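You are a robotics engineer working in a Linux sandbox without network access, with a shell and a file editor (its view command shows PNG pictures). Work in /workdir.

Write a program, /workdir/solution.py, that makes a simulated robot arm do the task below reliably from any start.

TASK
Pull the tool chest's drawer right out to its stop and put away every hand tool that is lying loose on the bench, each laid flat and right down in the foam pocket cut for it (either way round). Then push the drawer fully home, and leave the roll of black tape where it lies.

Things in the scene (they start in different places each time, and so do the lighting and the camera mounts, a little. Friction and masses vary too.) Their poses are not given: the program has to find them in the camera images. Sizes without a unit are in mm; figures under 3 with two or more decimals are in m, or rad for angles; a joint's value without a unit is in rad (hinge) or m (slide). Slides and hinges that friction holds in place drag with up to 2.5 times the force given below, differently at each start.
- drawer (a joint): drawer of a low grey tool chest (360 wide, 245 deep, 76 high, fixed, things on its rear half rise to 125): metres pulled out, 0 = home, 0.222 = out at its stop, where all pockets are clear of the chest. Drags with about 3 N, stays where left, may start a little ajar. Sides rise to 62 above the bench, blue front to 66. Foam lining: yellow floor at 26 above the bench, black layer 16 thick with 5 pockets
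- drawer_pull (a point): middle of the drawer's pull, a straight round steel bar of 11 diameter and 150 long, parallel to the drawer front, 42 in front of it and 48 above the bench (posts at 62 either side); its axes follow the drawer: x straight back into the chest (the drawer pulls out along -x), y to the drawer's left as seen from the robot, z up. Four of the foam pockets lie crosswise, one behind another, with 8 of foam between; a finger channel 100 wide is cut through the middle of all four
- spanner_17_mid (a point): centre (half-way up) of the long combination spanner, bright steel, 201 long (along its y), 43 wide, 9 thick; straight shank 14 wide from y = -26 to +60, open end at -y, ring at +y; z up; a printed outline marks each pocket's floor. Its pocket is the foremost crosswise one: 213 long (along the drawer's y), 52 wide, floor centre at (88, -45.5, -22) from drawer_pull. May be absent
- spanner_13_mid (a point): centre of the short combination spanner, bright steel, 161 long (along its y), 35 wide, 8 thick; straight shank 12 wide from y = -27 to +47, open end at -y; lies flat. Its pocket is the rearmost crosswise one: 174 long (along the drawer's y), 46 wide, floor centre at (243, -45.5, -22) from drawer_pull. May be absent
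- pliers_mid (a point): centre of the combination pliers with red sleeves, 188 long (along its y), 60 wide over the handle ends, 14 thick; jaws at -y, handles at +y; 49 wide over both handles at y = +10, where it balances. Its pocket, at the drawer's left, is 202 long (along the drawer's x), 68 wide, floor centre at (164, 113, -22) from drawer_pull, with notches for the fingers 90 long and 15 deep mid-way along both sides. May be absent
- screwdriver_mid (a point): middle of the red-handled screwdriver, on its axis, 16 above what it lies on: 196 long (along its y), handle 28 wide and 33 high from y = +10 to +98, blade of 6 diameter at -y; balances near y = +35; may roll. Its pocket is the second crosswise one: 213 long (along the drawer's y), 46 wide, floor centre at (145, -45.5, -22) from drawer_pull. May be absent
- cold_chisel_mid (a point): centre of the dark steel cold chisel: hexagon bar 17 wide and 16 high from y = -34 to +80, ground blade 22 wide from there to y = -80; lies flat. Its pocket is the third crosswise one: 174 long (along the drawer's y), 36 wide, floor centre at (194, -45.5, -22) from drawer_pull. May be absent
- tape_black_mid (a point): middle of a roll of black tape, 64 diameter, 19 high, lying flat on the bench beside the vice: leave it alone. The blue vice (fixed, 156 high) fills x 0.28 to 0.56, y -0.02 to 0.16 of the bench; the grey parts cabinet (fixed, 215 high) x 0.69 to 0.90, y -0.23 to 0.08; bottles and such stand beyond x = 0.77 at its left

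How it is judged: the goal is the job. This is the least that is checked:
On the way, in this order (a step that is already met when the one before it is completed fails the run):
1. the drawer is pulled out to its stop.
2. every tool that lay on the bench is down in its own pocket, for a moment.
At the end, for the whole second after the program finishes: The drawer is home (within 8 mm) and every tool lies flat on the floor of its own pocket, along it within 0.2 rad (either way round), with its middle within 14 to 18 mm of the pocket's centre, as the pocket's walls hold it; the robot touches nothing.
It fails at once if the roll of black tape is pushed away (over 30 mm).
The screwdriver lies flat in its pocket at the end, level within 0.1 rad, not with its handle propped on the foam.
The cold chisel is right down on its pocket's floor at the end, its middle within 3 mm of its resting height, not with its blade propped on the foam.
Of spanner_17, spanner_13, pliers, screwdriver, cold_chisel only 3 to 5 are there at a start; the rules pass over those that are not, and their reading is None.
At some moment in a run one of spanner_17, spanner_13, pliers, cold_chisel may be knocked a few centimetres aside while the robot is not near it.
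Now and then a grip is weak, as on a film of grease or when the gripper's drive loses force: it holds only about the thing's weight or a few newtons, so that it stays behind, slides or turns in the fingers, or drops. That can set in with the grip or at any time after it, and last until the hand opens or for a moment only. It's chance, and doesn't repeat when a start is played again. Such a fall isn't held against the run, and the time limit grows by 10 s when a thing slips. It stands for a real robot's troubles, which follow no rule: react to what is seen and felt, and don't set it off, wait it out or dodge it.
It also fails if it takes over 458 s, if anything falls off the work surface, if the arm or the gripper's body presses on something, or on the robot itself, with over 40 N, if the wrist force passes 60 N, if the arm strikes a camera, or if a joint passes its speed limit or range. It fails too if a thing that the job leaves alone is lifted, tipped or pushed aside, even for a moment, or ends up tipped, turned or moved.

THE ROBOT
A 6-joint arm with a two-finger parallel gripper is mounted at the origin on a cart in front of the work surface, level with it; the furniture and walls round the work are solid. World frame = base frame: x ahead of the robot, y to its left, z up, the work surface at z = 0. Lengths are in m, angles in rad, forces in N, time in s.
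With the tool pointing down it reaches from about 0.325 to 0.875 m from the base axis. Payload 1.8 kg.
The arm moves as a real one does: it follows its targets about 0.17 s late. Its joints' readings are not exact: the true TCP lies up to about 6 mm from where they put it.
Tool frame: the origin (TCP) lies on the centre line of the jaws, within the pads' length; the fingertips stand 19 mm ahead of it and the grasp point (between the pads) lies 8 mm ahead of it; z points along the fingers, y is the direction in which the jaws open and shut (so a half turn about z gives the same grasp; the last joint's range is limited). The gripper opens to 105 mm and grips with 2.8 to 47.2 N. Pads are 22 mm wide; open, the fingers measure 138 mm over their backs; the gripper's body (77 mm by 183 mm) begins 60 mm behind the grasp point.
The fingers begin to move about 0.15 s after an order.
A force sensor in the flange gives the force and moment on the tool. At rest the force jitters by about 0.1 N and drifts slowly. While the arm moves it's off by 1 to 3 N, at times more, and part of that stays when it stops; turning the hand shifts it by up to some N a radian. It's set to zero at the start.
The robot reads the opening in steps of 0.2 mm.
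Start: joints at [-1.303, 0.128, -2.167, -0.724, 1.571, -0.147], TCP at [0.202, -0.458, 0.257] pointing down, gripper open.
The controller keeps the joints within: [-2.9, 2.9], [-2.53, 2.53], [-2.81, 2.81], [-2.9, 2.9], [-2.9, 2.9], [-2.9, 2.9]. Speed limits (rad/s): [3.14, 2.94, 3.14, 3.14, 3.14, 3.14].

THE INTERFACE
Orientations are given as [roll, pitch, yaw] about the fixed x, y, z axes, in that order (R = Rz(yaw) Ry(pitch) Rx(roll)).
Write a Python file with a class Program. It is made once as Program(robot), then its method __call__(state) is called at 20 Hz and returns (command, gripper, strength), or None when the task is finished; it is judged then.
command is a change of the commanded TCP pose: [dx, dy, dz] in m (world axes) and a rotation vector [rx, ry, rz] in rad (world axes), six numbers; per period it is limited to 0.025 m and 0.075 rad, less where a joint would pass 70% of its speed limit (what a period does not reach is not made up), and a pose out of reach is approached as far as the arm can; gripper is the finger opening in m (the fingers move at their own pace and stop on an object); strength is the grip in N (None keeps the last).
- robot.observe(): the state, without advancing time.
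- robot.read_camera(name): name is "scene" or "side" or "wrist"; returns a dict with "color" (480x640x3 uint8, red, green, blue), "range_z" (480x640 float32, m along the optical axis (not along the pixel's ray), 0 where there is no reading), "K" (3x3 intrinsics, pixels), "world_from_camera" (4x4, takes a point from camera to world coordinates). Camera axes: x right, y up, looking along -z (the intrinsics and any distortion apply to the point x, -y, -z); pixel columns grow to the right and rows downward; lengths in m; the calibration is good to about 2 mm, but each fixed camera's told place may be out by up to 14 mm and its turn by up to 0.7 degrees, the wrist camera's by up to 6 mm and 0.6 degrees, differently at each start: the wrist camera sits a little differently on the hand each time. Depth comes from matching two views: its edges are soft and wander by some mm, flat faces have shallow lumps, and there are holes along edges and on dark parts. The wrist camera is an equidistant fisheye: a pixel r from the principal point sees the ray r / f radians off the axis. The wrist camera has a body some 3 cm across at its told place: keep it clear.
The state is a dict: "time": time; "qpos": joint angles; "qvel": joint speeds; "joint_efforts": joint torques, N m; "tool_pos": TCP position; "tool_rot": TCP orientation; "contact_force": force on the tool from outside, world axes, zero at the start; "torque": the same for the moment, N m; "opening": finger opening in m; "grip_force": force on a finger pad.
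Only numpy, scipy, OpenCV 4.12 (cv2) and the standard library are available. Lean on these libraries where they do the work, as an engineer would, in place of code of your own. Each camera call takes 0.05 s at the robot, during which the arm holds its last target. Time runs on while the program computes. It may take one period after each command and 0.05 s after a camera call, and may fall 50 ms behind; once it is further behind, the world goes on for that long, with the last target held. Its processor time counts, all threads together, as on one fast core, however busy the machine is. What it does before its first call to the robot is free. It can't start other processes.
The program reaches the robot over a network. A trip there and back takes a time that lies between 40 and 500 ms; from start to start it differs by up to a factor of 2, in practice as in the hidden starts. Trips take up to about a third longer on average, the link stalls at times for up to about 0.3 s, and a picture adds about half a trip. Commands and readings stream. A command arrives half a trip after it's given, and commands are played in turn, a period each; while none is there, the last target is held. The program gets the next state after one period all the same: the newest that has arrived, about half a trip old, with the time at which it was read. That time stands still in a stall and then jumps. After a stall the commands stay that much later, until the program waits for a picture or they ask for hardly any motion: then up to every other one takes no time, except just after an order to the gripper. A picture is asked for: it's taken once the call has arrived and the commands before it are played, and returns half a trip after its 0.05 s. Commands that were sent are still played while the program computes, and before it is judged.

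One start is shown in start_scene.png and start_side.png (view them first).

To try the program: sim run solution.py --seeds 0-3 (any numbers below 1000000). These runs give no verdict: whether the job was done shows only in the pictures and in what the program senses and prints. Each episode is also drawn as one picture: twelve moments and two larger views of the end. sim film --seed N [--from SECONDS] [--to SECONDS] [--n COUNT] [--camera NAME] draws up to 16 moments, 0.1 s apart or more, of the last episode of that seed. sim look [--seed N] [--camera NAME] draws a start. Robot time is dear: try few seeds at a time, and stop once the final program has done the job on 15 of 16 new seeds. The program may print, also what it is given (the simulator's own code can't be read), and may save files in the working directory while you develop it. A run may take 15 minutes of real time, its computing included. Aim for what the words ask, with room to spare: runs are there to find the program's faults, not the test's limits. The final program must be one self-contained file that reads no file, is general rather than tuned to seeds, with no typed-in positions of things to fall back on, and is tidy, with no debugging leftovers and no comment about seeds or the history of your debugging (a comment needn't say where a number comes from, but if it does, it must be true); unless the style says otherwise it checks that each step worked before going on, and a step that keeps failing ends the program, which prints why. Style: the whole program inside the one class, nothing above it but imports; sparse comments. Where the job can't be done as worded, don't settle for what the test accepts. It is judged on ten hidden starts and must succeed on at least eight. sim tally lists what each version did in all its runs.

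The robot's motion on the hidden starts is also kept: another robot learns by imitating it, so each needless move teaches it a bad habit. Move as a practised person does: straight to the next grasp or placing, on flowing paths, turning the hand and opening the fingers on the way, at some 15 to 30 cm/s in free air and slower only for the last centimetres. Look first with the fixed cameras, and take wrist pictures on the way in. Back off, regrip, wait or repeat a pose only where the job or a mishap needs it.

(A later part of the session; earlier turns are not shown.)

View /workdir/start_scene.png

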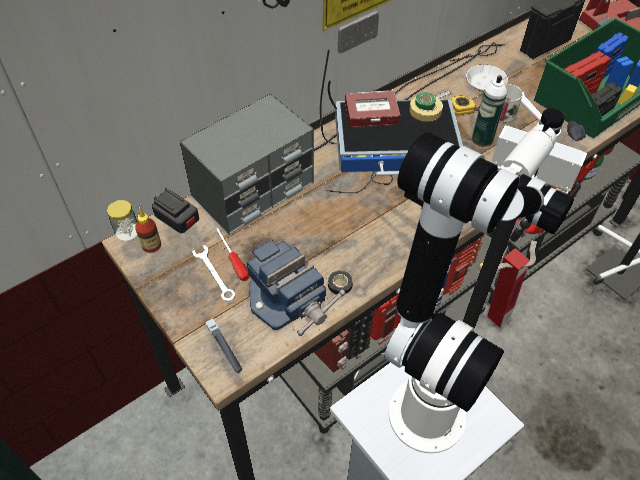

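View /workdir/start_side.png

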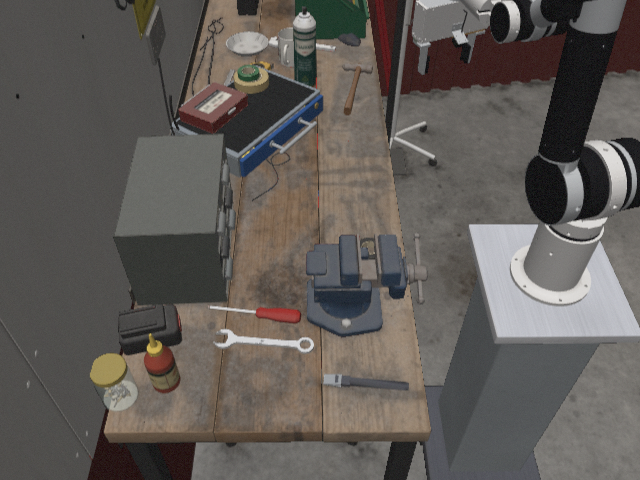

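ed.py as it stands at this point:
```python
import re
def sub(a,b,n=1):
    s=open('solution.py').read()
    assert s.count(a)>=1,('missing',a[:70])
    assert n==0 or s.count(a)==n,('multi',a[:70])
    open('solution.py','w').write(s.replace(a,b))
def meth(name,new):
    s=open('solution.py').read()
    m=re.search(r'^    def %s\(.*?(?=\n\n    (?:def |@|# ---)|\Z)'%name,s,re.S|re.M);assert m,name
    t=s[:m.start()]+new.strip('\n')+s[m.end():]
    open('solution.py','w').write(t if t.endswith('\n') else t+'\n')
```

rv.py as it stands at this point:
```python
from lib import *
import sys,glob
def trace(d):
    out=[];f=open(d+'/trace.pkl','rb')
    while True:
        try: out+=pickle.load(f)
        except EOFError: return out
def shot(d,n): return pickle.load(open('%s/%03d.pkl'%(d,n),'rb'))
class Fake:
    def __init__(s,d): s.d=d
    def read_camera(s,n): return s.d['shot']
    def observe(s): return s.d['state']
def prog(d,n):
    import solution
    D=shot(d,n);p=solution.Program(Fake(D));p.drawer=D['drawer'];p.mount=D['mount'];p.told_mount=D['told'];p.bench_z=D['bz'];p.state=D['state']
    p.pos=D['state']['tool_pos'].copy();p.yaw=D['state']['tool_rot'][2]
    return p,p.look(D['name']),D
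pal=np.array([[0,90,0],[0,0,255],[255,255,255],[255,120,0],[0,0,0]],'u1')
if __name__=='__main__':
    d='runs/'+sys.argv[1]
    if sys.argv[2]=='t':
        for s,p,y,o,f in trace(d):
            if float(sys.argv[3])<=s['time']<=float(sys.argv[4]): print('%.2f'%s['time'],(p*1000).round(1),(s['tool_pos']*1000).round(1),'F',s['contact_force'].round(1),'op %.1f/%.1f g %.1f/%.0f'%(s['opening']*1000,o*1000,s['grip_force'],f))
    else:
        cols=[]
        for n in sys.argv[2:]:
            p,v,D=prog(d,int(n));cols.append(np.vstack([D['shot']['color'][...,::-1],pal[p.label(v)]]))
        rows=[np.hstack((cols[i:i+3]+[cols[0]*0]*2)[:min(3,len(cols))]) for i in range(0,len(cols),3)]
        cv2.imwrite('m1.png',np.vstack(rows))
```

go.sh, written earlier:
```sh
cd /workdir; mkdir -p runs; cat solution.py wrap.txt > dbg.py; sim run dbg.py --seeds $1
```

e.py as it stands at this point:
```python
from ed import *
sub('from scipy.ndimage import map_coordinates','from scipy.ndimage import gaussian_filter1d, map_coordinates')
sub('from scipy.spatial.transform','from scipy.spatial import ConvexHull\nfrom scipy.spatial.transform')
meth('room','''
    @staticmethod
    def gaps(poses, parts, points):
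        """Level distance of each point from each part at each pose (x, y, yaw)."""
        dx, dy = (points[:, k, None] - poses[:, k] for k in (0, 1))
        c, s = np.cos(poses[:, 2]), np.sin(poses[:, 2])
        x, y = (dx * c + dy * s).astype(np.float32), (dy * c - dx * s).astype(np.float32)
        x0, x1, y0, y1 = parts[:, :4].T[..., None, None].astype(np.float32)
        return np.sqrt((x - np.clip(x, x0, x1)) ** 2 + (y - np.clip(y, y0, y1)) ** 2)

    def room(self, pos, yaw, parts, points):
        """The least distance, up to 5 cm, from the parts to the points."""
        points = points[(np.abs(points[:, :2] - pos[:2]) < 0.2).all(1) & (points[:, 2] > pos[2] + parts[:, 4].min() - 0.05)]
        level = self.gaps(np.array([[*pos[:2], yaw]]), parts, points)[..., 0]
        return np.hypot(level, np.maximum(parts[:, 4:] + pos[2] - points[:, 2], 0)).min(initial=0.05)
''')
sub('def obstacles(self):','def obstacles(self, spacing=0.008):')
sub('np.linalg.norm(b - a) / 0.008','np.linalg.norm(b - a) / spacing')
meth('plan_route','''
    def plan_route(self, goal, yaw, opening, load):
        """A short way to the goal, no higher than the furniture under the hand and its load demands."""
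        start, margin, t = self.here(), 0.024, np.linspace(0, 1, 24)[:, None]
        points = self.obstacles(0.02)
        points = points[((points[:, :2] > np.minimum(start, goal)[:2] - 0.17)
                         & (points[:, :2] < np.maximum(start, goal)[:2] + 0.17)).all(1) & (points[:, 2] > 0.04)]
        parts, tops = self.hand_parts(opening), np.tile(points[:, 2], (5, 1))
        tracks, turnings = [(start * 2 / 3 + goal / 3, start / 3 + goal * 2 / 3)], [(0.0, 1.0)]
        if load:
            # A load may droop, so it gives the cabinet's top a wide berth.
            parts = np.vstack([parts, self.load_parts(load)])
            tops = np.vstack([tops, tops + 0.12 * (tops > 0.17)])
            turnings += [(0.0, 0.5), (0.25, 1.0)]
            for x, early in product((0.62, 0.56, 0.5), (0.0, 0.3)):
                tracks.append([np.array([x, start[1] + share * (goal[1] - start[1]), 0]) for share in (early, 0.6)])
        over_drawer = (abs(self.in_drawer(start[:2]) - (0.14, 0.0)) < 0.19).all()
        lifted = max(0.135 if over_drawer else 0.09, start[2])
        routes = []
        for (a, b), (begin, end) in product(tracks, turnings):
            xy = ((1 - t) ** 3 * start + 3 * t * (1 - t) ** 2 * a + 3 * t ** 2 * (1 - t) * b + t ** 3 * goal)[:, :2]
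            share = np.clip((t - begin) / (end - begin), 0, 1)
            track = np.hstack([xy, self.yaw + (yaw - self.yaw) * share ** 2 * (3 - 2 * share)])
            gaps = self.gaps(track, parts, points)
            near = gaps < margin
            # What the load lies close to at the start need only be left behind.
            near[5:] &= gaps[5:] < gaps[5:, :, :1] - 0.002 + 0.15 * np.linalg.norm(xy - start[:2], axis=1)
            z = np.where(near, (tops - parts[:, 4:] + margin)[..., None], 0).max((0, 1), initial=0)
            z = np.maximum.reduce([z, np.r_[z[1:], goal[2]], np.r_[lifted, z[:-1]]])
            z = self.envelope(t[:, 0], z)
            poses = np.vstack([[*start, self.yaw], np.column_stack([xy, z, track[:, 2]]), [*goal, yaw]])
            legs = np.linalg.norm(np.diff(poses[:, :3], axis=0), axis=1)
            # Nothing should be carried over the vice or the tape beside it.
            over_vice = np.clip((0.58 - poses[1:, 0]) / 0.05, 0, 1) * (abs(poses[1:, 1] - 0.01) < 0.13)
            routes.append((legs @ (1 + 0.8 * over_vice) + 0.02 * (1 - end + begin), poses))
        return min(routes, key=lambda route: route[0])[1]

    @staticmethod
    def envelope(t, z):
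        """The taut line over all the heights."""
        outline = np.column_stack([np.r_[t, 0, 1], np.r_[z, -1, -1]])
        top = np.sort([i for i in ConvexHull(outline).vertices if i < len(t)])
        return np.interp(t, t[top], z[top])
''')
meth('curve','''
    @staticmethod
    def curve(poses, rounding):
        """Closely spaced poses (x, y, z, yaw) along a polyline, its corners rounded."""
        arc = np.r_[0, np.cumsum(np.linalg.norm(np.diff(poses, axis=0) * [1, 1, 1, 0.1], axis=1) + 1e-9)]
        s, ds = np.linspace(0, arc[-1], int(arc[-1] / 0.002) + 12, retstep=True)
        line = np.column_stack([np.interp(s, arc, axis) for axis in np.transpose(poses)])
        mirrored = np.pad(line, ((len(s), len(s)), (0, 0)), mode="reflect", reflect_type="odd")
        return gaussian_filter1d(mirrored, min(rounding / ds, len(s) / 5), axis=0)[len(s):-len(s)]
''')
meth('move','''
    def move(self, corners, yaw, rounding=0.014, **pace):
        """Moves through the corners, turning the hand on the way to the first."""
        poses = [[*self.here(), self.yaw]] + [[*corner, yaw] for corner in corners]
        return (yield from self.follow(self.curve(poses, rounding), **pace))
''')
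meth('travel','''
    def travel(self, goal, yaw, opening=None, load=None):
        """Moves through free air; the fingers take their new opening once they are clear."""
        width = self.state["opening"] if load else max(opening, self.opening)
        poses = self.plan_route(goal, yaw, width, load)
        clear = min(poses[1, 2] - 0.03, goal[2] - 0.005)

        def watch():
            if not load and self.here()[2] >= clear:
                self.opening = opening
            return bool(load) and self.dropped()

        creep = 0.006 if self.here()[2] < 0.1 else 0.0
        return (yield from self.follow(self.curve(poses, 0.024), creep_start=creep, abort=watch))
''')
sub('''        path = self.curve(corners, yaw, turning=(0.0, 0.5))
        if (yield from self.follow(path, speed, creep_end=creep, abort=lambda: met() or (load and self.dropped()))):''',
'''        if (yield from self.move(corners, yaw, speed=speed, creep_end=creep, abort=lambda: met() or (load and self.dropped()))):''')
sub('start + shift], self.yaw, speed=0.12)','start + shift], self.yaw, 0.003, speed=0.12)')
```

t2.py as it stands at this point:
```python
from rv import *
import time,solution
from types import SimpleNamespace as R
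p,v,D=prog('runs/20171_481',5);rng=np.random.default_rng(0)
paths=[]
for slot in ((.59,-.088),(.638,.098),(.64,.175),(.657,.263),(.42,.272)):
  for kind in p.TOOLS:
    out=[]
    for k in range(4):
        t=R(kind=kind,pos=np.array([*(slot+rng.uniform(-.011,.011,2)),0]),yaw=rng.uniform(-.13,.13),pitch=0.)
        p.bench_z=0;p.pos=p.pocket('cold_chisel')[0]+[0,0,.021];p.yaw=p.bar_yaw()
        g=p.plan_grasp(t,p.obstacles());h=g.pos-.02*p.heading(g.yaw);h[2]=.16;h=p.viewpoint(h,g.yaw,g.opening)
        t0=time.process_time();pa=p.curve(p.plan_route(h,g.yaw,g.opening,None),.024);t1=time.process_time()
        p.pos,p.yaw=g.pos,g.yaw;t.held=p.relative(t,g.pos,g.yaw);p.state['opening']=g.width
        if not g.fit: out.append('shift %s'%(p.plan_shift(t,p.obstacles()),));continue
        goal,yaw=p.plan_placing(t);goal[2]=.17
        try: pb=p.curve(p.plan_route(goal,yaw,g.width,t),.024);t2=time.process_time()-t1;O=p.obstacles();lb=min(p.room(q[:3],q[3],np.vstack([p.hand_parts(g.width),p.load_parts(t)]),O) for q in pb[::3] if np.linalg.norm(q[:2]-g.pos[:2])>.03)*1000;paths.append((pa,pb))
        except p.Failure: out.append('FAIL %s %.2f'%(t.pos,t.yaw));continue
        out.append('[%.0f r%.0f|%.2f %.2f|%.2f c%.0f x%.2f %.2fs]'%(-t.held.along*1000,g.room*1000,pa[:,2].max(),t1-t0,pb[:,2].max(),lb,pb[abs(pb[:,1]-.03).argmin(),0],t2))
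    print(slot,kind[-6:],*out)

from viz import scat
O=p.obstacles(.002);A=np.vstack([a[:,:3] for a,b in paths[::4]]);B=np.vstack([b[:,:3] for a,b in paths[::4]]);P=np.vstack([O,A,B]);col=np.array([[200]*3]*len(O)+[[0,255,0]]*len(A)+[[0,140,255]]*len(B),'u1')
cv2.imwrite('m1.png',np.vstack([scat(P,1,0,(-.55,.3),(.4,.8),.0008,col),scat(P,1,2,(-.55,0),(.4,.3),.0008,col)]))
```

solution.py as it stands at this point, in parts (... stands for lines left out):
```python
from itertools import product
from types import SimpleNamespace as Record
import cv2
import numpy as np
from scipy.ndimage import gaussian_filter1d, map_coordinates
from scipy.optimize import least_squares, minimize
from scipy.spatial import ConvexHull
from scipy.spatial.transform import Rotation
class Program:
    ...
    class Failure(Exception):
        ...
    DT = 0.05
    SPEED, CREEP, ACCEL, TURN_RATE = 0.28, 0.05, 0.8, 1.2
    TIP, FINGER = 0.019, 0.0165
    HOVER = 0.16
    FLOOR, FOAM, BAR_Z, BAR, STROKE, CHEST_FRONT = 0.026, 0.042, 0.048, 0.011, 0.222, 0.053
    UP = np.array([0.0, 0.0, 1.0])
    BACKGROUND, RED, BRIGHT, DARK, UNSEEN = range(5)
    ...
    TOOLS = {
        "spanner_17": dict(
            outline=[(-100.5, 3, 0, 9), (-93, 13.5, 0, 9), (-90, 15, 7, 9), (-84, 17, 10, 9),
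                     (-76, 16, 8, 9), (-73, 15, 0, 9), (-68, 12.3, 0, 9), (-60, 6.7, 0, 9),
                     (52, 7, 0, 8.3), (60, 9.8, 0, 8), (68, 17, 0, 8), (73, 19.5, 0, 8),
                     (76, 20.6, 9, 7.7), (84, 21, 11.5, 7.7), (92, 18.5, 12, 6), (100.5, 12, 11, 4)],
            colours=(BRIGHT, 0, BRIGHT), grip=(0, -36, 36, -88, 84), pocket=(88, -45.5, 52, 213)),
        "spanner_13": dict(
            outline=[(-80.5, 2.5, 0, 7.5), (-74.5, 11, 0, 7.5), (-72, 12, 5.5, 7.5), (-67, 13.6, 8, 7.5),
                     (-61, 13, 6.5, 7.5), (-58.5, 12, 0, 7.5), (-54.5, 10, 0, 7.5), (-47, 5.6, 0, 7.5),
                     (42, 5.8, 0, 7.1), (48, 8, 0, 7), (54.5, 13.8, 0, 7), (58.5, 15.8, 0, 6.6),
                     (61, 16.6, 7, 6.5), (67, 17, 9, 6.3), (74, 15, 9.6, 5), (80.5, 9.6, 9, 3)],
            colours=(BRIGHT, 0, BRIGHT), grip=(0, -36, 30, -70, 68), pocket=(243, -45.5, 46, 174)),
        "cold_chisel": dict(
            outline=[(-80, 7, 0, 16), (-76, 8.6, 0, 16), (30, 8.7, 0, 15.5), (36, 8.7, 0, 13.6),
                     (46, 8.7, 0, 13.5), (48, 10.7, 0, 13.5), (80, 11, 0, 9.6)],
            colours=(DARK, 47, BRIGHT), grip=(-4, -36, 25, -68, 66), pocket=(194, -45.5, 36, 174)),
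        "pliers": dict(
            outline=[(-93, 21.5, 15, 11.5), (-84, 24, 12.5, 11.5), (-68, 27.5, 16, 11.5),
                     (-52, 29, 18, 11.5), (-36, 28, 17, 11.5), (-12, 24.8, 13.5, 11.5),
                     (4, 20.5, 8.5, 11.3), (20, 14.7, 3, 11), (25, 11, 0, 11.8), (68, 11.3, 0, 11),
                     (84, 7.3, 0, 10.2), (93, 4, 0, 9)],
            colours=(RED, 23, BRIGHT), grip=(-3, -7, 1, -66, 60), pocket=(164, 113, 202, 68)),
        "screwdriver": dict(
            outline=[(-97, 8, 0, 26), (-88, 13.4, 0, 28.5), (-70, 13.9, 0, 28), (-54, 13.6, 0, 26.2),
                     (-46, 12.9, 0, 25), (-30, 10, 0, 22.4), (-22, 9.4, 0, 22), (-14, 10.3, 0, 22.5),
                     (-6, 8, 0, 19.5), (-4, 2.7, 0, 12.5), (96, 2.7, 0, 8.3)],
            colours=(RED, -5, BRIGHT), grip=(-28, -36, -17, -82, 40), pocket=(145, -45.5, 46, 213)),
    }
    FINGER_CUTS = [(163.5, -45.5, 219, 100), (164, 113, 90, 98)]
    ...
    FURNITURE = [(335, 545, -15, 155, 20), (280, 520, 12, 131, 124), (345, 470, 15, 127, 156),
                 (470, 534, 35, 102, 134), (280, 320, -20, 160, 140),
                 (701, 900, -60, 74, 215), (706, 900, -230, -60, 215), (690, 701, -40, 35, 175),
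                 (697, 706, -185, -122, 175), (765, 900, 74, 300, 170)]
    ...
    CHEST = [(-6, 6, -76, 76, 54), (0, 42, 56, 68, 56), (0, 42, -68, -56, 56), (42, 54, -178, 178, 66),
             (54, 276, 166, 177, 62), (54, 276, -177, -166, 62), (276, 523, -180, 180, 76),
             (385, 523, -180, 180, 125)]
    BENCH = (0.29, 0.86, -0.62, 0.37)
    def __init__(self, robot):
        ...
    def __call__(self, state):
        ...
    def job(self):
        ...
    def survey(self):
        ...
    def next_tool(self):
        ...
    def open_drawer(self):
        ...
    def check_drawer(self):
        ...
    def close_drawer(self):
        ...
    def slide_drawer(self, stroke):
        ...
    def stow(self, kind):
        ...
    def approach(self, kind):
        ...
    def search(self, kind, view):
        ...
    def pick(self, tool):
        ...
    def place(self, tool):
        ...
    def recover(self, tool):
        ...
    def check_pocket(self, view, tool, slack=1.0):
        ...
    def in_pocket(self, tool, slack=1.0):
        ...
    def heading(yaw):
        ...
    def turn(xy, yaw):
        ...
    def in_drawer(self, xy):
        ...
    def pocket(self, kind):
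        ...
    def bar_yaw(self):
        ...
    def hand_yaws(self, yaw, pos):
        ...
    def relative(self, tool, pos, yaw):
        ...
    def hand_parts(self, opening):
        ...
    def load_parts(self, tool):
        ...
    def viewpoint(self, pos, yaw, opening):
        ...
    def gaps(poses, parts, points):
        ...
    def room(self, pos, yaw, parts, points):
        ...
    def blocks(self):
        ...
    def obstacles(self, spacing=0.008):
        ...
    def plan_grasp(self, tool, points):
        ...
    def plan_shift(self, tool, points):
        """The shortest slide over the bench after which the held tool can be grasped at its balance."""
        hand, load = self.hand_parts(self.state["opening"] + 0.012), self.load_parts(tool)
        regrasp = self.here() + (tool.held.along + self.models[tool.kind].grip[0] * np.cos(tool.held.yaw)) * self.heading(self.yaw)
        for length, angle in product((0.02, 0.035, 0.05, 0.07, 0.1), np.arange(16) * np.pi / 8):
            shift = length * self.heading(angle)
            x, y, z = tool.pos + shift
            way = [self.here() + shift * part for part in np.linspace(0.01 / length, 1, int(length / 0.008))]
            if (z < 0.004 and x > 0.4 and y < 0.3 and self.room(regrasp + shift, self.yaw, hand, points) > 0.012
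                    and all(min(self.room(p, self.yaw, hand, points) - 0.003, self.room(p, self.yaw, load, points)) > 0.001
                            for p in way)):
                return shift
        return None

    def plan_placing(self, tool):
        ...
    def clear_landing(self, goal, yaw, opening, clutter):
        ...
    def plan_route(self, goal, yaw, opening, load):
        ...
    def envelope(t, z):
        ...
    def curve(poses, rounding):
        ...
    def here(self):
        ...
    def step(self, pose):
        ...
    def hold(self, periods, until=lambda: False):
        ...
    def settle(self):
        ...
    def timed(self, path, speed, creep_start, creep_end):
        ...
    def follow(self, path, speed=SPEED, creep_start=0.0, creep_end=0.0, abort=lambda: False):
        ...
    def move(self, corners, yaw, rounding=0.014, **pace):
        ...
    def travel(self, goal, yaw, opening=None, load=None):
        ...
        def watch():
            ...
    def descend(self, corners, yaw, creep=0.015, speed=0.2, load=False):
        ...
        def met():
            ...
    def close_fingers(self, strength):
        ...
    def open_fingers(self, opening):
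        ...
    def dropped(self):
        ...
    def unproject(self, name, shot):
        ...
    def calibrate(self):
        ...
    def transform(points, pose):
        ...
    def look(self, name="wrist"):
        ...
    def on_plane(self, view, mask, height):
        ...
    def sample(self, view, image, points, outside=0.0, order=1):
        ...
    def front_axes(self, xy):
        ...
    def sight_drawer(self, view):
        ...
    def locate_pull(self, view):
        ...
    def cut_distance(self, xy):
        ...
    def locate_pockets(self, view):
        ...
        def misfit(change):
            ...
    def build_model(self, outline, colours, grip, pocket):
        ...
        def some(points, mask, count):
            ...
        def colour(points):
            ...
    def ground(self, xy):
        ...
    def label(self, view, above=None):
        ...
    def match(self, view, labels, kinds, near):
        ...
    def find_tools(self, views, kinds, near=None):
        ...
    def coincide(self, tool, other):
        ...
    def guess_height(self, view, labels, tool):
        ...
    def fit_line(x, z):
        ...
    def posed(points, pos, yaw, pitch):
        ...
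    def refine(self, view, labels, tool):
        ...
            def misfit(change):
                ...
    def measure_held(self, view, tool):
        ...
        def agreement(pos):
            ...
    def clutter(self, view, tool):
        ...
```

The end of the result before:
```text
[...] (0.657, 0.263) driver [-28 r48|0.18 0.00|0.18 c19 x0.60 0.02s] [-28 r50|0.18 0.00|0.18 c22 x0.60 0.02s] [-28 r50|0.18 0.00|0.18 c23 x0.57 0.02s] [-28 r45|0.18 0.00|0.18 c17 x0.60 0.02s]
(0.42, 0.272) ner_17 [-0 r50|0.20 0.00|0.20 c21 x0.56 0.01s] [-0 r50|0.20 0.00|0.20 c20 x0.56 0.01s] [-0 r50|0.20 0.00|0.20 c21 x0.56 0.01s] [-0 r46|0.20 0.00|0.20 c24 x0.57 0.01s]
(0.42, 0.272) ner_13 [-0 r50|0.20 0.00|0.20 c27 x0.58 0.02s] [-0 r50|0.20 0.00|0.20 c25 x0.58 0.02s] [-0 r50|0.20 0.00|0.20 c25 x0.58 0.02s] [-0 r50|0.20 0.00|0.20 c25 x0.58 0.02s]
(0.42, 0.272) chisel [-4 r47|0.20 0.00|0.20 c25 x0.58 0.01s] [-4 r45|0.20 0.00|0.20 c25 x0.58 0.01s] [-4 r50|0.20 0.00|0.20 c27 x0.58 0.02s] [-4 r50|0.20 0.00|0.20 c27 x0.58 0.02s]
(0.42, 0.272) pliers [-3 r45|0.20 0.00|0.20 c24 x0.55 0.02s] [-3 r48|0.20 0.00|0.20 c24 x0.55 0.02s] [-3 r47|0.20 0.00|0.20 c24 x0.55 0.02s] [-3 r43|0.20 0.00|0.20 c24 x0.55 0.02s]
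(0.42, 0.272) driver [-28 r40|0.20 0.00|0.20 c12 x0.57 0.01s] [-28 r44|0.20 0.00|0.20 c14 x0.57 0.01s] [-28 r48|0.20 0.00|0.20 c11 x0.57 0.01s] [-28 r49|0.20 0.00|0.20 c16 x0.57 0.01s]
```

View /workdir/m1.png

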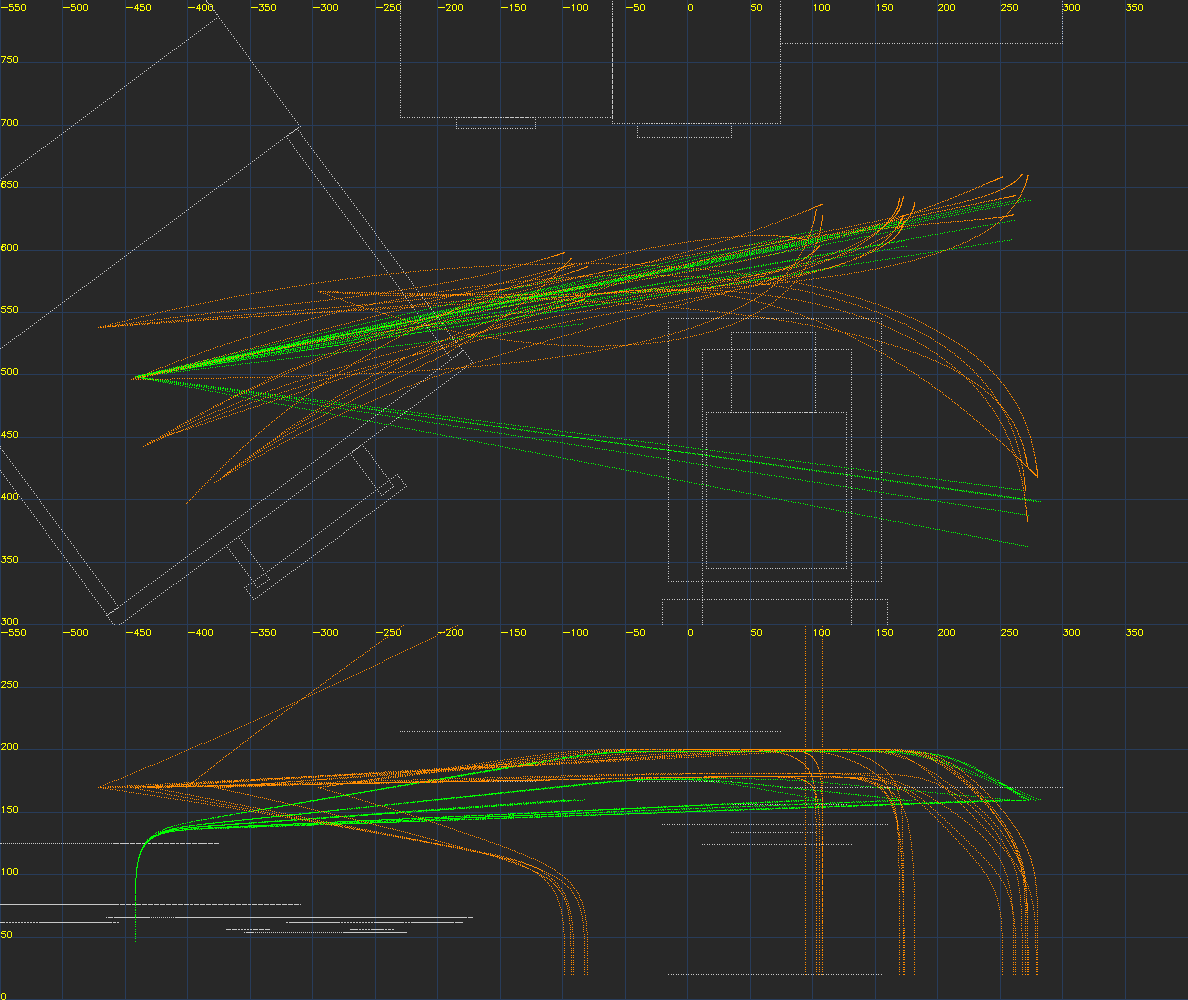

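```bash
cd /workdir; cat > e.py <<'E'
from ed import *
sub('''            for x, early in product((0.62, 0.56, 0.5), (0.0, 0.3)):
                tracks.append([np.array([x, start[1] + share * (goal[1] - start[1]), 0]) for share in (early, 0.6)])''',
'''            for x, (aside, early) in product((0.62, 0.56), ((0.0, 0.3), (0.0, 0.0), (0.06, 0.0), (0.08, -0.07), (0.13, -0.07))):
                a, b = (start[1] + share * (goal[1] - start[1]) for share in (early, 0.6))
                tracks.append(np.array([[x - aside, a, 0.0], [x, b, 0.0]]))''')
sub('''            # What the load lies close to at the start need only be left behind.
            near[5:] &= gaps[5:] < gaps[5:, :, :1] - 0.002 + 0.15 * np.linalg.norm(xy - start[:2], axis=1)
''','''            # A load that starts close to the cabinet need only draw away from it.
            beside = gaps[5:, cabinet]
            near[5:, cabinet] &= beside < beside[..., 0].min(initial=1) - 0.002 + 0.15 * np.linalg.norm(xy - start[:2], axis=1)
''')
sub('''parts, tops = self.hand_parts(opening), np.tile(points[:, 2], (5, 1))''','''parts, tops, cabinet = self.hand_parts(opening), np.tile(points[:, 2], (5, 1)), points[:, 2] > 0.17''')
sub('tops + 0.12 * (tops > 0.17)','tops + 0.12 * cabinet')
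E
python3 e.py; sed -i 's/for k in range(4):/for k in range(8 if .09<slot[1]<.2 else 2):/' t2.py; OMP_NUM_THREADS=1 OPENBLAS_NUM_THREADS=1 python3 t2.py | sed 's/|0\.[0-9]* 0\.0[01]//g'
```

```text
(0.59, -0.088) ner_17 [-0 r24|0.17 c20 x0.59 0.02s] [-0 r28|0.17 c31 x0.58 0.02s]
(0.59, -0.088) ner_13 [-0 r27|0.17 c27 x0.59 0.02s] [-0 r22|0.17 c27 x0.60 0.02s]
(0.59, -0.088) chisel [-4 r24|0.17 c29 x0.59 0.02s] [-4 r32|0.17 c29 x0.58 0.02s]
(0.59, -0.088) pliers [-3 r26|0.17 c27 x0.58 0.02s] [-3 r28|0.17 c30 x0.58 0.02s]
(0.59, -0.088) driver [-28 r21|0.17 c24 x0.56 0.02s] [-28 r28|0.17 c16 x0.57 0.02s]
(0.638, 0.098) ner_17 [-36 r14|0.21 c12 x0.57 0.03s] [-36 r14|0.21 c17 x0.57 0.03s] [-0 r20|0.18 c24 x0.58 0.02s] [-24 r11|0.18 c17 x0.57 0.02s] [-32 r11|0.21 c14 x0.57 0.03s] [-36 r8|0.21 c14 x0.57 0.02s] [-0 r22|0.20 c26 x0.58 0.03s] [-20 r13|0.18 c19 x0.57 0.02s]
(0.638, 0.098) ner_13 [-28 r12|0.18 c13 x0.58 0.02s] [-36 r11|0.18 c8 x0.58 0.02s] [-28 r12|0.18 c9 x0.58 0.02s] [-32 r12|0.18 c17 x0.58 0.02s] [-0 r16|0.18 c24 x0.59 0.02s] [-0 r20|0.18 c24 x0.59 0.02s] [-0 r19|0.18 c24 x0.59 0.02s] [-0 r20|0.18 c24 x0.59 0.02s]
(0.638, 0.098) chisel [-4 r12|0.18 c23 x0.59 0.02s] [-4 r14|0.18 c24 x0.59 0.02s] [-4 r18|0.18 c24 x0.58 0.02s] [-36 r7|0.18 c20 x0.58 0.02s] [-16 r11|0.18 c24 x0.58 0.02s] [-4 r15|0.18 c24 x0.59 0.02s] [-4 r26|0.18 c24 x0.59 0.02s] [-36 r11|0.18 c23 x0.58 0.02s]
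(0.638, 0.098) pliers [-3 r14|0.20 c16 x0.52 0.02s] [-3 r15|0.20 c14 x0.57 0.02s] [-3 r16|0.20 c19 x0.56 0.02s] shift None [-3 r16|0.20 c17 x0.57 0.02s] [-3 r8|0.20 c14 x0.56 0.02s] [-3 r15|0.20 c16 x0.56 0.02s] shift [0.0141 0.0141 0.    ]
(0.638, 0.098) driver [-36 r9|0.21 c25 x0.58 0.03s] [-28 r15|0.18 c24 x0.57 0.03s] [-36 r13|0.18 c24 x0.58 0.03s] [-28 r18|0.18 c24 x0.59 0.03s] [-36 r9|0.21 c33 x0.58 0.03s] [-28 r14|0.18 c24 x0.57 0.02s] [-28 r16|0.18 c23 x0.58 0.03s] [-28 r12|0.18 c24 x0.58 0.03s]
(0.64, 0.175) ner_17 [-0 r50|0.18 c23 x0.58 0.03s] [-0 r31|0.21 c39 x0.58 0.03s] [-0 r21|0.21 c37 x0.59 0.02s] [-0 r50|0.18 c23 x0.58 0.02s] [-0 r39|0.21 c41 x0.58 0.03s] [-0 r35|0.18 c23 x0.58 0.02s] [-0 r33|0.21 c39 x0.58 0.03s] [-0 r30|0.21 c37 x0.59 0.02s]
(0.64, 0.175) ner_13 [-0 r32|0.18 c24 x0.59 0.02s] [-0 r30|0.18 c23 x0.59 0.02s] [-0 r33|0.18 c24 x0.60 0.02s] [-0 r37|0.18 c23 x0.58 0.02s] [-0 r44|0.18 c23 x0.58 0.02s] [-0 r37|0.18 c23 x0.58 0.02s] [-0 r27|0.18 c23 x0.59 0.02s] [-0 r31|0.18 c23 x0.58 0.02s]
(0.64, 0.175) chisel [-4 r35|0.18 c24 x0.59 0.02s] [-4 r50|0.18 c24 x0.59 0.02s] [-4 r33|0.18 c23 x0.59 0.03s] [-4 r48|0.18 c23 x0.59 0.03s] [-4 r50|0.18 c24 x0.59 0.03s] [-4 r41|0.18 c23 x0.59 0.03s] [-4 r27|0.18 c23 x0.59 0.03s] [-4 r39|0.18 c23 x0.59 0.03s]
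(0.64, 0.175) pliers [-3 r43|0.20 c24 x0.56 0.02s] [-3 r41|0.20 c24 x0.57 0.02s] [-3 r34|0.20 c24 x0.57 0.02s] [-3 r38|0.20 c24 x0.57 0.02s] [-3 r50|0.20 c25 x0.57 0.02s] [-3 r27|0.20 c24 x0.57 0.02s] [-3 r47|0.20 c25 x0.57 0.02s] [-3 r43|0.20 c23 x0.57 0.02s]
(0.64, 0.175) driver [-28 r49|0.18 c22 x0.61 0.03s] [-28 r47|0.21 c41 x0.58 0.03s] [-28 r50|0.21 c41 x0.58 0.03s] [-28 r45|0.18 c23 x0.61 0.03s] [-28 r47|0.18 c23 x0.58 0.03s] [-28 r45|0.18 c23 x0.61 0.03s] [-28 r37|0.18 c23 x0.58 0.03s] [-28 r36|0.18 c23 x0.58 0.03s]
(0.657, 0.263) ner_17 [-0 r19|0.21 c29 x0.60 0.03s] [-0 r20|0.21 c30 x0.60 0.03s]
(0.657, 0.263) ner_13 [-0 r17|0.21 c37 x0.59 0.03s] [-0 r14|0.21 c36 x0.59 0.03s]
(0.657, 0.263) chisel [-4 r19|0.21 c27 x0.61 0.03s] [-4 r24|0.21 c27 x0.61 0.03s]
(0.657, 0.263) pliers [-3 r26|0.21 c25 x0.57 0.02s] [-3 r37|0.20 c24 x0.57 0.02s]
(0.657, 0.263) driver [-28 r50|0.21 c30 x0.60 0.03s] [-28 r43|0.21 c28 x0.60 0.03s]
(0.42, 0.272) ner_17 [-0 r49|0.20 c20 x0.57 0.02s] [-0 r49|0.20 c23 x0.56 0.02s]
(0.42, 0.272) ner_13 [-0 r50|0.20 c25 x0.58 0.03s] [-0 r41|0.20 c24 x0.58 0.03s]
(0.42, 0.272) chisel [-4 r47|0.20 c26 x0.58 0.02s] [-4 r50|0.20 c25 x0.58 0.02s]
(0.42, 0.272) pliers [-3 r50|0.20 c24 x0.57 0.03s] [-3 r50|0.20 c24 x0.57 0.02s]
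(0.42, 0.272) driver [-28 r46|0.20 c11 x0.57 0.02s] [-28 r46|0.20 c12 x0.57 0.02s]
```

```bash
cd /workdir; cat > t3.py <<'E'
from rv import *
from types import SimpleNamespace as R
p,v,D=prog('runs/20171_481',5);O=p.obstacles()
for x in (.625,.635,.645,.655):
 for y in (.06,.085,.095):
  out=[]
  for yaw in (-.13,0,.13):
    t=R(kind='pliers',pos=np.array([x,y,0]),yaw=yaw,pitch=0.);p.yaw=0;p.bench_z=0
    g=p.plan_grasp(t,O);p.pos,p.yaw=g.pos,g.yaw;t.held=p.relative(t,g.pos,g.yaw);p.state['opening']=g.width
    out.append((round(-t.held.along*1000),round(g.room*1000),'ok' if g.fit else p.plan_shift(t,O),round(p.room(p.pos,p.yaw,p.load_parts(t),O)*1000)))
  print(x,y,out)
E
python3 t3.py
```

```text
0.625 0.06 [(-23, 8, None, 0), (-23, 11, None, 0), (-19, 11, None, 0)]
0.625 0.085 [(-19, 13, None, 0), (-19, 12, None, 0), (-3, 6, 'ok', 0)]
0.625 0.095 [(-19, 14, None, 0), (-3, 6, 'ok', 0), (-3, 16, 'ok', 0)]
0.635 0.06 [(25, 9, None, 0), (-31, 10, None, 0), (-31, 12, None, 0)]
0.635 0.085 [(-27, 11, None, 0), (-31, 14, None, 0), (-3, 4, 'ok', 0)]
0.635 0.095 [(-27, 12, array([0.0247, 0.0247, 0.    ]), 0), (-3, 6, 'ok', 0), (-3, 14, 'ok', 0)]
0.645 0.06 [(17, 8, None, 0), (-43, 11, None, 0), (-39, 10, None, 0)]
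0.645 0.085 [(-39, 13, None, 0), (-39, 12, array([0.0077, 0.0185, 0.    ]), 0), (-39, 11, array([0.  , 0.02, 0.  ]), 3)]
0.645 0.095 [(-39, 14, array([0.0077, 0.0185, 0.    ]), 0), (-3, 6, 'ok', 6), (-3, 13, 'ok', 4)]
0.655 0.06 [(1, 6, 'ok', 0), (-51, 10, None, 0), (-51, 12, None, 0)]
0.655 0.085 [(-47, 11, None, 0), (-51, 14, array([0.  , 0.02, 0.  ]), 0), (-51, 12, array([-0.0077,  0.0185,  0.    ]), 2)]
0.655 0.095 [(-47, 12, array([0.0077, 0.0185, 0.    ]), 0), (-3, 6, 'ok', 6), (-7, 8, 'ok', 12)]
```

```bash
cd /workdir; cat > e.py <<'E'
from ed import *
sub('''self.hand_parts(self.state["opening"] + 0.012), self.load_parts(tool)''','''self.hand_parts(self.state["opening"] + 0.012), self.load_parts(tool) * [0.9, 0.9, 0.9, 0.9, 1]''')
E
python3 e.py; python3 t3.py | grep -v 0.06; sh go.sh 3,0,6,7
```

```text
0.625 0.085 [(-19, 13, None, 0), (-19, 12, array([0.0247, 0.0247, 0.    ]), 0), (-3, 6, 'ok', 0)]
0.625 0.095 [(-19, 14, None, 0), (-3, 6, 'ok', 0), (-3, 16, 'ok', 0)]
0.635 0.085 [(-27, 11, array([0.   , 0.035, 0.   ]), 0), (-31, 14, array([0.0077, 0.0185, 0.    ]), 0), (-3, 4, 'ok', 0)]
0.635 0.095 [(-27, 12, array([0.0077, 0.0185, 0.    ]), 0), (-3, 6, 'ok', 0), (-3, 14, 'ok', 0)]
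0.645 0.085 [(-39, 13, array([0.   , 0.035, 0.   ]), 0), (-39, 12, array([0.0077, 0.0185, 0.    ]), 0), (-39, 11, array([0.  , 0.02, 0.  ]), 3)]
0.645 0.095 [(-39, 14, array([0.0077, 0.0185, 0.    ]), 0), (-3, 6, 'ok', 6), (-3, 13, 'ok', 4)]
0.655 0.085 [(-47, 11, array([0.   , 0.035, 0.   ]), 0), (-51, 14, array([0.  , 0.02, 0.  ]), 0), (-51, 12, array([-0.0077,  0.0185,  0.    ]), 2)]
0.655 0.095 [(-47, 12, array([0.0077, 0.0185, 0.    ]), 0), (-3, 6, 'ok', 6), (-7, 8, 'ok', 12)]
seed 3: ran (61.64 s, 2.08 s of it while the program computed)
  peaks (forces smoothed over 0.04 s; joint_speed as a share of its limit): {'wrist_N': 27.62, 'joint_speed': 0.36}
  printed:
    /workdir/runs/20749_481
    1.1 #3 found spanner_13(655 271 0.0 y0.020 p0.000 s0.93) cold_chisel(425 281 0.0 y0.016 p0.000 s0.91) screwdriver(586 -76 0.0 y0.049 p0.000 s0.86) pliers(632 102 0.0 y0.003 p0.000 s0.79)
    4.4 #4 pull [ 544.8 -424.4] d [ 9.5 -8.5] -0.638 ajar 2.6
    9.2 #4 slide -219.4 moved 220.6 open 10.9 True
    12.2 #5 found pliers(638 93 0.4 y0.037 p0.002 s0.91)
    14.5 #5 pick True st -3 room 6 w 50.0 op 46.2 tip 1.9 bz -3.5
    17.8 #6 held d along -1.4 across 0.0 rise -0.6 yaw 0.001 pitch -0.022 op 46.2 drawer 1.3 -2.1 -0.000
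    19.7 #7 check pliers ok al -0.9 ac 0.1 z 0.5 yaw 0.005 p -0.001 s 0.71
    23.2 #8 found spanner_13(657 261 -0.2 y0.025 p0.009 s0.93)
    25.2 #8 pick True st 0 room 24 w 11.5 op 10.7 tip 1.4 bz -4.0
    29.4 #9 held d along -0.2 across 0.0 rise -0.2 yaw -0.006 pitch -0.003 op 10.7 drawer 0.1 0.7 0.000
    31.3 #10 check spanner_13 ok al -0.7 ac 0.7 z -0.1 yaw -0.004 p 0.007 s 0.72
    35.6 #11 found cold_chisel(425 272 0.3 y0.016 p0.006 s0.96)
    37.5 #11 pick True st -4 room 49 w 17.4 op 16.7 tip 1.8 bz -2.7
    41.8 #12 held d along 0.1 across -0.1 rise -0.5 yaw -0.013 pitch -0.004 op 16.7 drawer -0.2 -0.2 0.001
    43.8 #13 check cold_chisel ok al -0.7 ac 0.4 z 0.3 yaw 0.012 p 0.006 s 0.82
    46.7 #14 found screwdriver(584 -84 0.7 y0.046 p0.012 s0.96)
    48.6 #14 pick True st -28 room 11 w 23.1 op 24.9 tip 2.0 bz -3.1
    51.3 #15 held d along -5.4 across -0.3 rise -0.9 yaw -0.012 pitch 0.004 op 23.9 drawer 0.2 0.1 -0.000
    51.3 #15 landing raised 10.0
    53.2 #16 check screwdriver ok al 1.0 ac 1.5 z 3.0 yaw 0.021 p -0.004 s 0.85
    54.9 #17 check pliers ok al -0.2 ac 0.8 z 0.4 yaw 0.005 p 0.003 s 0.89
    54.9 #17 check spanner_13 ok al -0.8 ac -1.2 z -0.6 yaw -0.000 p 0.009 s 0.83
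    54.9 #17 check cold_chisel ok al 4.7 ac 6.0 z -0.3 yaw -0.022 p 0.019 s 0.70
    54.9 #17 check screwdriver ok al 3.8 ac 1.0 z 0.3 yaw 0.036 p 0.003 s 0.66
    59.2 #17 slide 222.0 moved 222.3 open 13.5 True
    60.2 #18 pull [ 547.3 -425.9] d [0.  0.8] -0.638 ajar -1.0
    Put away: pliers, spanner_13, cold_chisel, screwdriver.
seed 0: ran (62.13 s, 2.15 s of it while the program computed)
  peaks (forces smoothed over 0.04 s; joint_speed as a share of its limit): {'wrist_N': 28.23, 'joint_speed': 0.39}
  printed:
    /workdir/runs/20749_849
    1.3 #3 found spanner_13(417 265 0.0 y-0.119 p0.000 s0.93) pliers(590 -101 0.0 y-0.018 p0.000 s0.86) cold_chisel(661 249 0.0 y-0.042 p0.000 s0.85) spanner_17(637 94 0.0 y0.098 p0.000 s0.82)
    4.6 #4 pull [ 540.  -409.6] d [0.6 0.6] -0.7 ajar 23.6
    8.5 #4 slide -198.4 moved 198.7 open 10.9 True
    10.9 #5 found pliers(591 -91 0.5 y0.016 p0.001 s0.96)
    13.0 #5 pick True st -3 room 21 w 50.0 op 47.0 tip 2.0 bz -1.8
    15.2 #6 held d along 0.1 across 0.0 rise -1.9 yaw 0.002 pitch -0.028 op 47.0 drawer 0.5 -1.3 -0.001
    17.2 #7 check pliers ok al -1.0 ac 0.2 z 0.4 yaw -0.004 p -0.002 s 0.74
    20.2 #8 found spanner_17(636 98 -0.2 y0.109 p0.009 s0.78)
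    22.2 #8 pick True st 0 room 16 w 13.8 op 13.7 tip 1.4 bz -2.2
    26.0 #9 held d along -1.1 across 0.0 rise -1.3 yaw -0.001 pitch 0.001 op 13.7 drawer -1.8 -0.6 0.000
    28.2 #10 check spanner_17 ok al 0.7 ac 2.4 z -0.4 yaw 0.004 p 0.010 s 0.70
    32.2 #11 found spanner_13(416 275 -0.1 y-0.104 p0.009 s0.85)
    34.2 #11 pick True st 0 room 50 w 11.5 op 10.3 tip 1.5 bz -1.1
    38.8 #12 held d along 0.7 across -0.0 rise -1.7 yaw -0.002 pitch -0.004 op 10.3 drawer 1.1 -1.4 0.001
    40.8 #13 check spanner_13 ok al 0.0 ac 1.1 z -0.1 yaw -0.006 p 0.007 s 0.71
    45.0 #14 found cold_chisel(659 252 0.2 y-0.021 p0.005 s0.95)
    46.9 #14 pick True st -4 room 27 w 17.4 op 16.7 tip 1.8 bz -2.5
    51.2 #15 held d along -0.0 across -0.0 rise -1.5 yaw -0.006 pitch -0.001 op 16.7 drawer -0.4 0.5 -0.000
    53.2 #16 check cold_chisel ok al -0.3 ac 0.7 z 0.1 yaw 0.005 p 0.006 s 0.81
    55.2 #17 check pliers ok al 0.4 ac 1.4 z 0.2 yaw 0.002 p 0.006 s 0.89
    55.2 #17 check spanner_17 ok al 0.8 ac 1.7 z -0.2 yaw 0.000 p 0.008 s 0.78
    55.2 #17 check spanner_13 ok al -0.2 ac -1.3 z -0.5 yaw 0.008 p 0.010 s 0.84
    55.2 #17 check cold_chisel ok al -1.5 ac 0.2 z -0.1 yaw 0.008 p 0.011 s 0.86
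    59.6 #17 slide 222.0 moved 223.3 open 12.7 True
    60.7 #18 pull [ 558.2 -425.9] d [-0.4  0.3] -0.705 ajar -1.1
    Put away: pliers, spanner_17, spanner_13, cold_chisel.
seed 6: ran (68.42 s, 2.35 s of it while the program computed)
  peaks (forces smoothed over 0.04 s; joint_speed as a share of its limit): {'wrist_N': 29.78, 'joint_speed': 0.39}
  printed:
    /workdir/runs/20750_739
    1.0 #3 found spanner_13(592 -78 0.0 y0.126 p0.000 s0.91) screwdriver(614 191 0.0 y-0.170 p0.000 s0.91) pliers(435 288 0.0 y-0.070 p0.000 s0.90) cold_chisel(656 264 0.0 y-0.014 p0.000 s0.86)
    4.1 #4 pull [ 534.4 -403.4] d [17.9  1.4] -0.664 ajar 29.0
    8.7 #4 slide -193.0 moved 193.5 open 11.7 True
    11.1 #5 found spanner_13(583 -93 -0.2 y0.120 p0.010 s0.90)
    13.0 #5 pick True st 0 room 26 w 11.5 op 10.7 tip 1.4 bz -4.2
    15.7 #6 held d along -0.3 across 0.0 rise 0.5 yaw -0.006 pitch 0.001 op 10.7 drawer 0.3 2.8 -0.006
    17.7 #7 check spanner_13 ok al -0.4 ac 0.3 z -0.0 yaw 0.012 p 0.006 s 0.73
    21.9 #8 found cold_chisel(663 260 0.3 y0.014 p0.004 s0.94)
    23.9 #8 pick True st -4 room 23 w 17.4 op 16.7 tip 1.9 bz -5.0
    28.4 #9 held d along 5.6 across -0.1 rise 0.1 yaw -0.008 pitch -0.012 op 16.7 drawer 0.3 -0.5 0.003
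    30.3 #10 check cold_chisel BAD al 2.0 ac -1.9 z 5.5 yaw -0.006 p -0.129 s 0.73
    31.8 #11 found cold_chisel(503 -449 32.8 y0.909 p-0.113 s0.89)
    34.0 #11 pick True st -4 room 4 w 17.4 op 16.7 tip 36.1 bz -4.8
    35.2 #12 held d along -0.8 across -0.0 rise 1.4 yaw -0.008 pitch -0.113 op 16.7 drawer -0.3 0.4 -0.001
    37.3 #13 check cold_chisel ok al 0.3 ac 0.6 z 0.4 yaw 0.000 p 0.006 s 0.82
    41.4 #14 found pliers(426 275 0.5 y-0.061 p0.003 s0.88)
    43.4 #14 pick True st -3 room 50 w 50.0 op 47.8 tip 2.1 bz -3.8
    47.1 #15 held d along 2.6 across -0.0 rise 0.2 yaw -0.004 pitch -0.022 op 47.8 drawer 0.9 -1.8 -0.000
    49.1 #16 check pliers ok al -1.4 ac -0.0 z 0.7 yaw 0.001 p -0.000 s 0.72
    52.2 #17 found screwdriver(620 187 0.8 y-0.155 p0.010 s0.99)
    54.1 #17 pick True st -28 room 23 w 23.1 op 24.9 tip 2.1 bz -4.5
    58.1 #18 held d along 0.3 across 0.3 rise 0.3 yaw 0.010 pitch 0.007 op 24.9 drawer -0.1 2.1 -0.004
    60.0 #19 check screwdriver ok al -0.2 ac 0.7 z 1.1 yaw -0.001 p 0.011 s 0.86
    61.7 #20 check spanner_13 ok al 3.6 ac 3.6 z -1.1 yaw -0.015 p 0.019 s 0.72
    61.7 #20 check cold_chisel ok al -0.7 ac 1.6 z 0.2 yaw 0.006 p 0.009 s 0.81
    61.7 #20 check pliers ok al -1.8 ac 0.6 z 0.5 yaw 0.005 p 0.001 s 0.86
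    61.7 #20 check screwdriver ok al 1.3 ac 0.9 z 0.3 yaw -0.000 p 0.004 s 0.76
    66.0 #20 slide 222.0 moved 221.1 open 18.5 True
    67.0 #21 pull [ 556.7 -422.2] d [-1.   1.2] -0.663 ajar -0.3
    Put away: spanner_13, cold_chisel, pliers, screwdriver.
seed 7: ran (49.37 s, 1.48 s of it while the program computed)
  peaks (forces smoothed over 0.04 s; joint_speed as a share of its limit): {'wrist_N': 23.2, 'joint_speed': 0.4}
  printed:
    /workdir/runs/20750_278
    1.0 #3 found screwdriver(654 273 0.0 y-0.146 p0.000 s0.93) spanner_13(627 105 0.0 y-0.006 p0.000 s0.91) pliers(580 -97 0.0 y0.051 p0.000 s0.82)
    4.3 #4 pull [ 552.3 -400.2] d [-4.8 -9.7] -0.679 ajar 9.1
    8.9 #4 slide -212.9 moved 214.5 open 15.9 True
    11.1 #5 found pliers(592 -96 0.5 y0.078 p0.002 s0.94)
    13.3 #5 pick True st -3 room 17 w 50.0 op 47.0 tip 2.0 bz -4.5
    15.6 #6 held d along 1.0 across 0.0 rise 0.6 yaw 0.002 pitch -0.007 op 47.0 drawer -0.4 0.3 0.001
    17.5 #7 check pliers ok al -1.1 ac -0.1 z 0.7 yaw 0.003 p -0.002 s 0.70
    20.3 #8 found spanner_13(626 98 0.0 y-0.006 p0.009 s0.85)
    22.3 #8 pick True st -16 room 12 w 11.4 op 10.9 tip 1.5 bz -5.0
    26.2 #9 held d along 0.8 across -0.1 rise 0.7 yaw -0.009 pitch -0.004 op 10.9 drawer -1.4 2.7 0.000
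    26.2 #9 landing raised 2.0
    28.1 #10 check spanner_13 ok al -0.2 ac 0.2 z 0.0 yaw 0.014 p 0.004 s 0.77
    32.3 #11 found screwdriver(653 267 0.9 y-0.142 p0.011 s0.95)
    34.1 #11 pick True st -28 room 50 w 23.1 op 24.9 tip 2.2 bz -5.3
    38.7 #12 held d along 1.6 across 0.1 rise 1.0 yaw 0.002 pitch 0.006 op 24.9 drawer 1.1 -0.1 -0.001
    40.6 #13 check screwdriver ok al 0.1 ac 0.4 z 1.1 yaw 0.003 p 0.012 s 0.84
    42.3 #14 check pliers ok al -1.3 ac 0.3 z 0.5 yaw 0.007 p 0.001 s 0.85
    42.3 #14 check spanner_13 ok al -8.5 ac 3.4 z -0.6 yaw 0.011 p 0.012 s 0.78
    42.3 #14 check screwdriver ok al 1.4 ac 1.2 z 0.4 yaw 0.010 p 0.006 s 0.71
    46.9 #14 slide 222.0 moved 222.3 open 14.7 True
    48.0 #15 pull [ 559.2 -405.5] d [-1.3  1. ] -0.675 ajar -0.1
    Put away: pliers, spanner_13, screwdriver.
seed 0 drawn, picture: /workdir/pics/film_24_0.png
seed 3 drawn, picture: /workdir/pics/film_24_3.png
seed 6 drawn, picture: /workdir/pics/film_24_6.png
seed 7 drawn, picture: /workdir/pics/film_24_7.png
4 run
```

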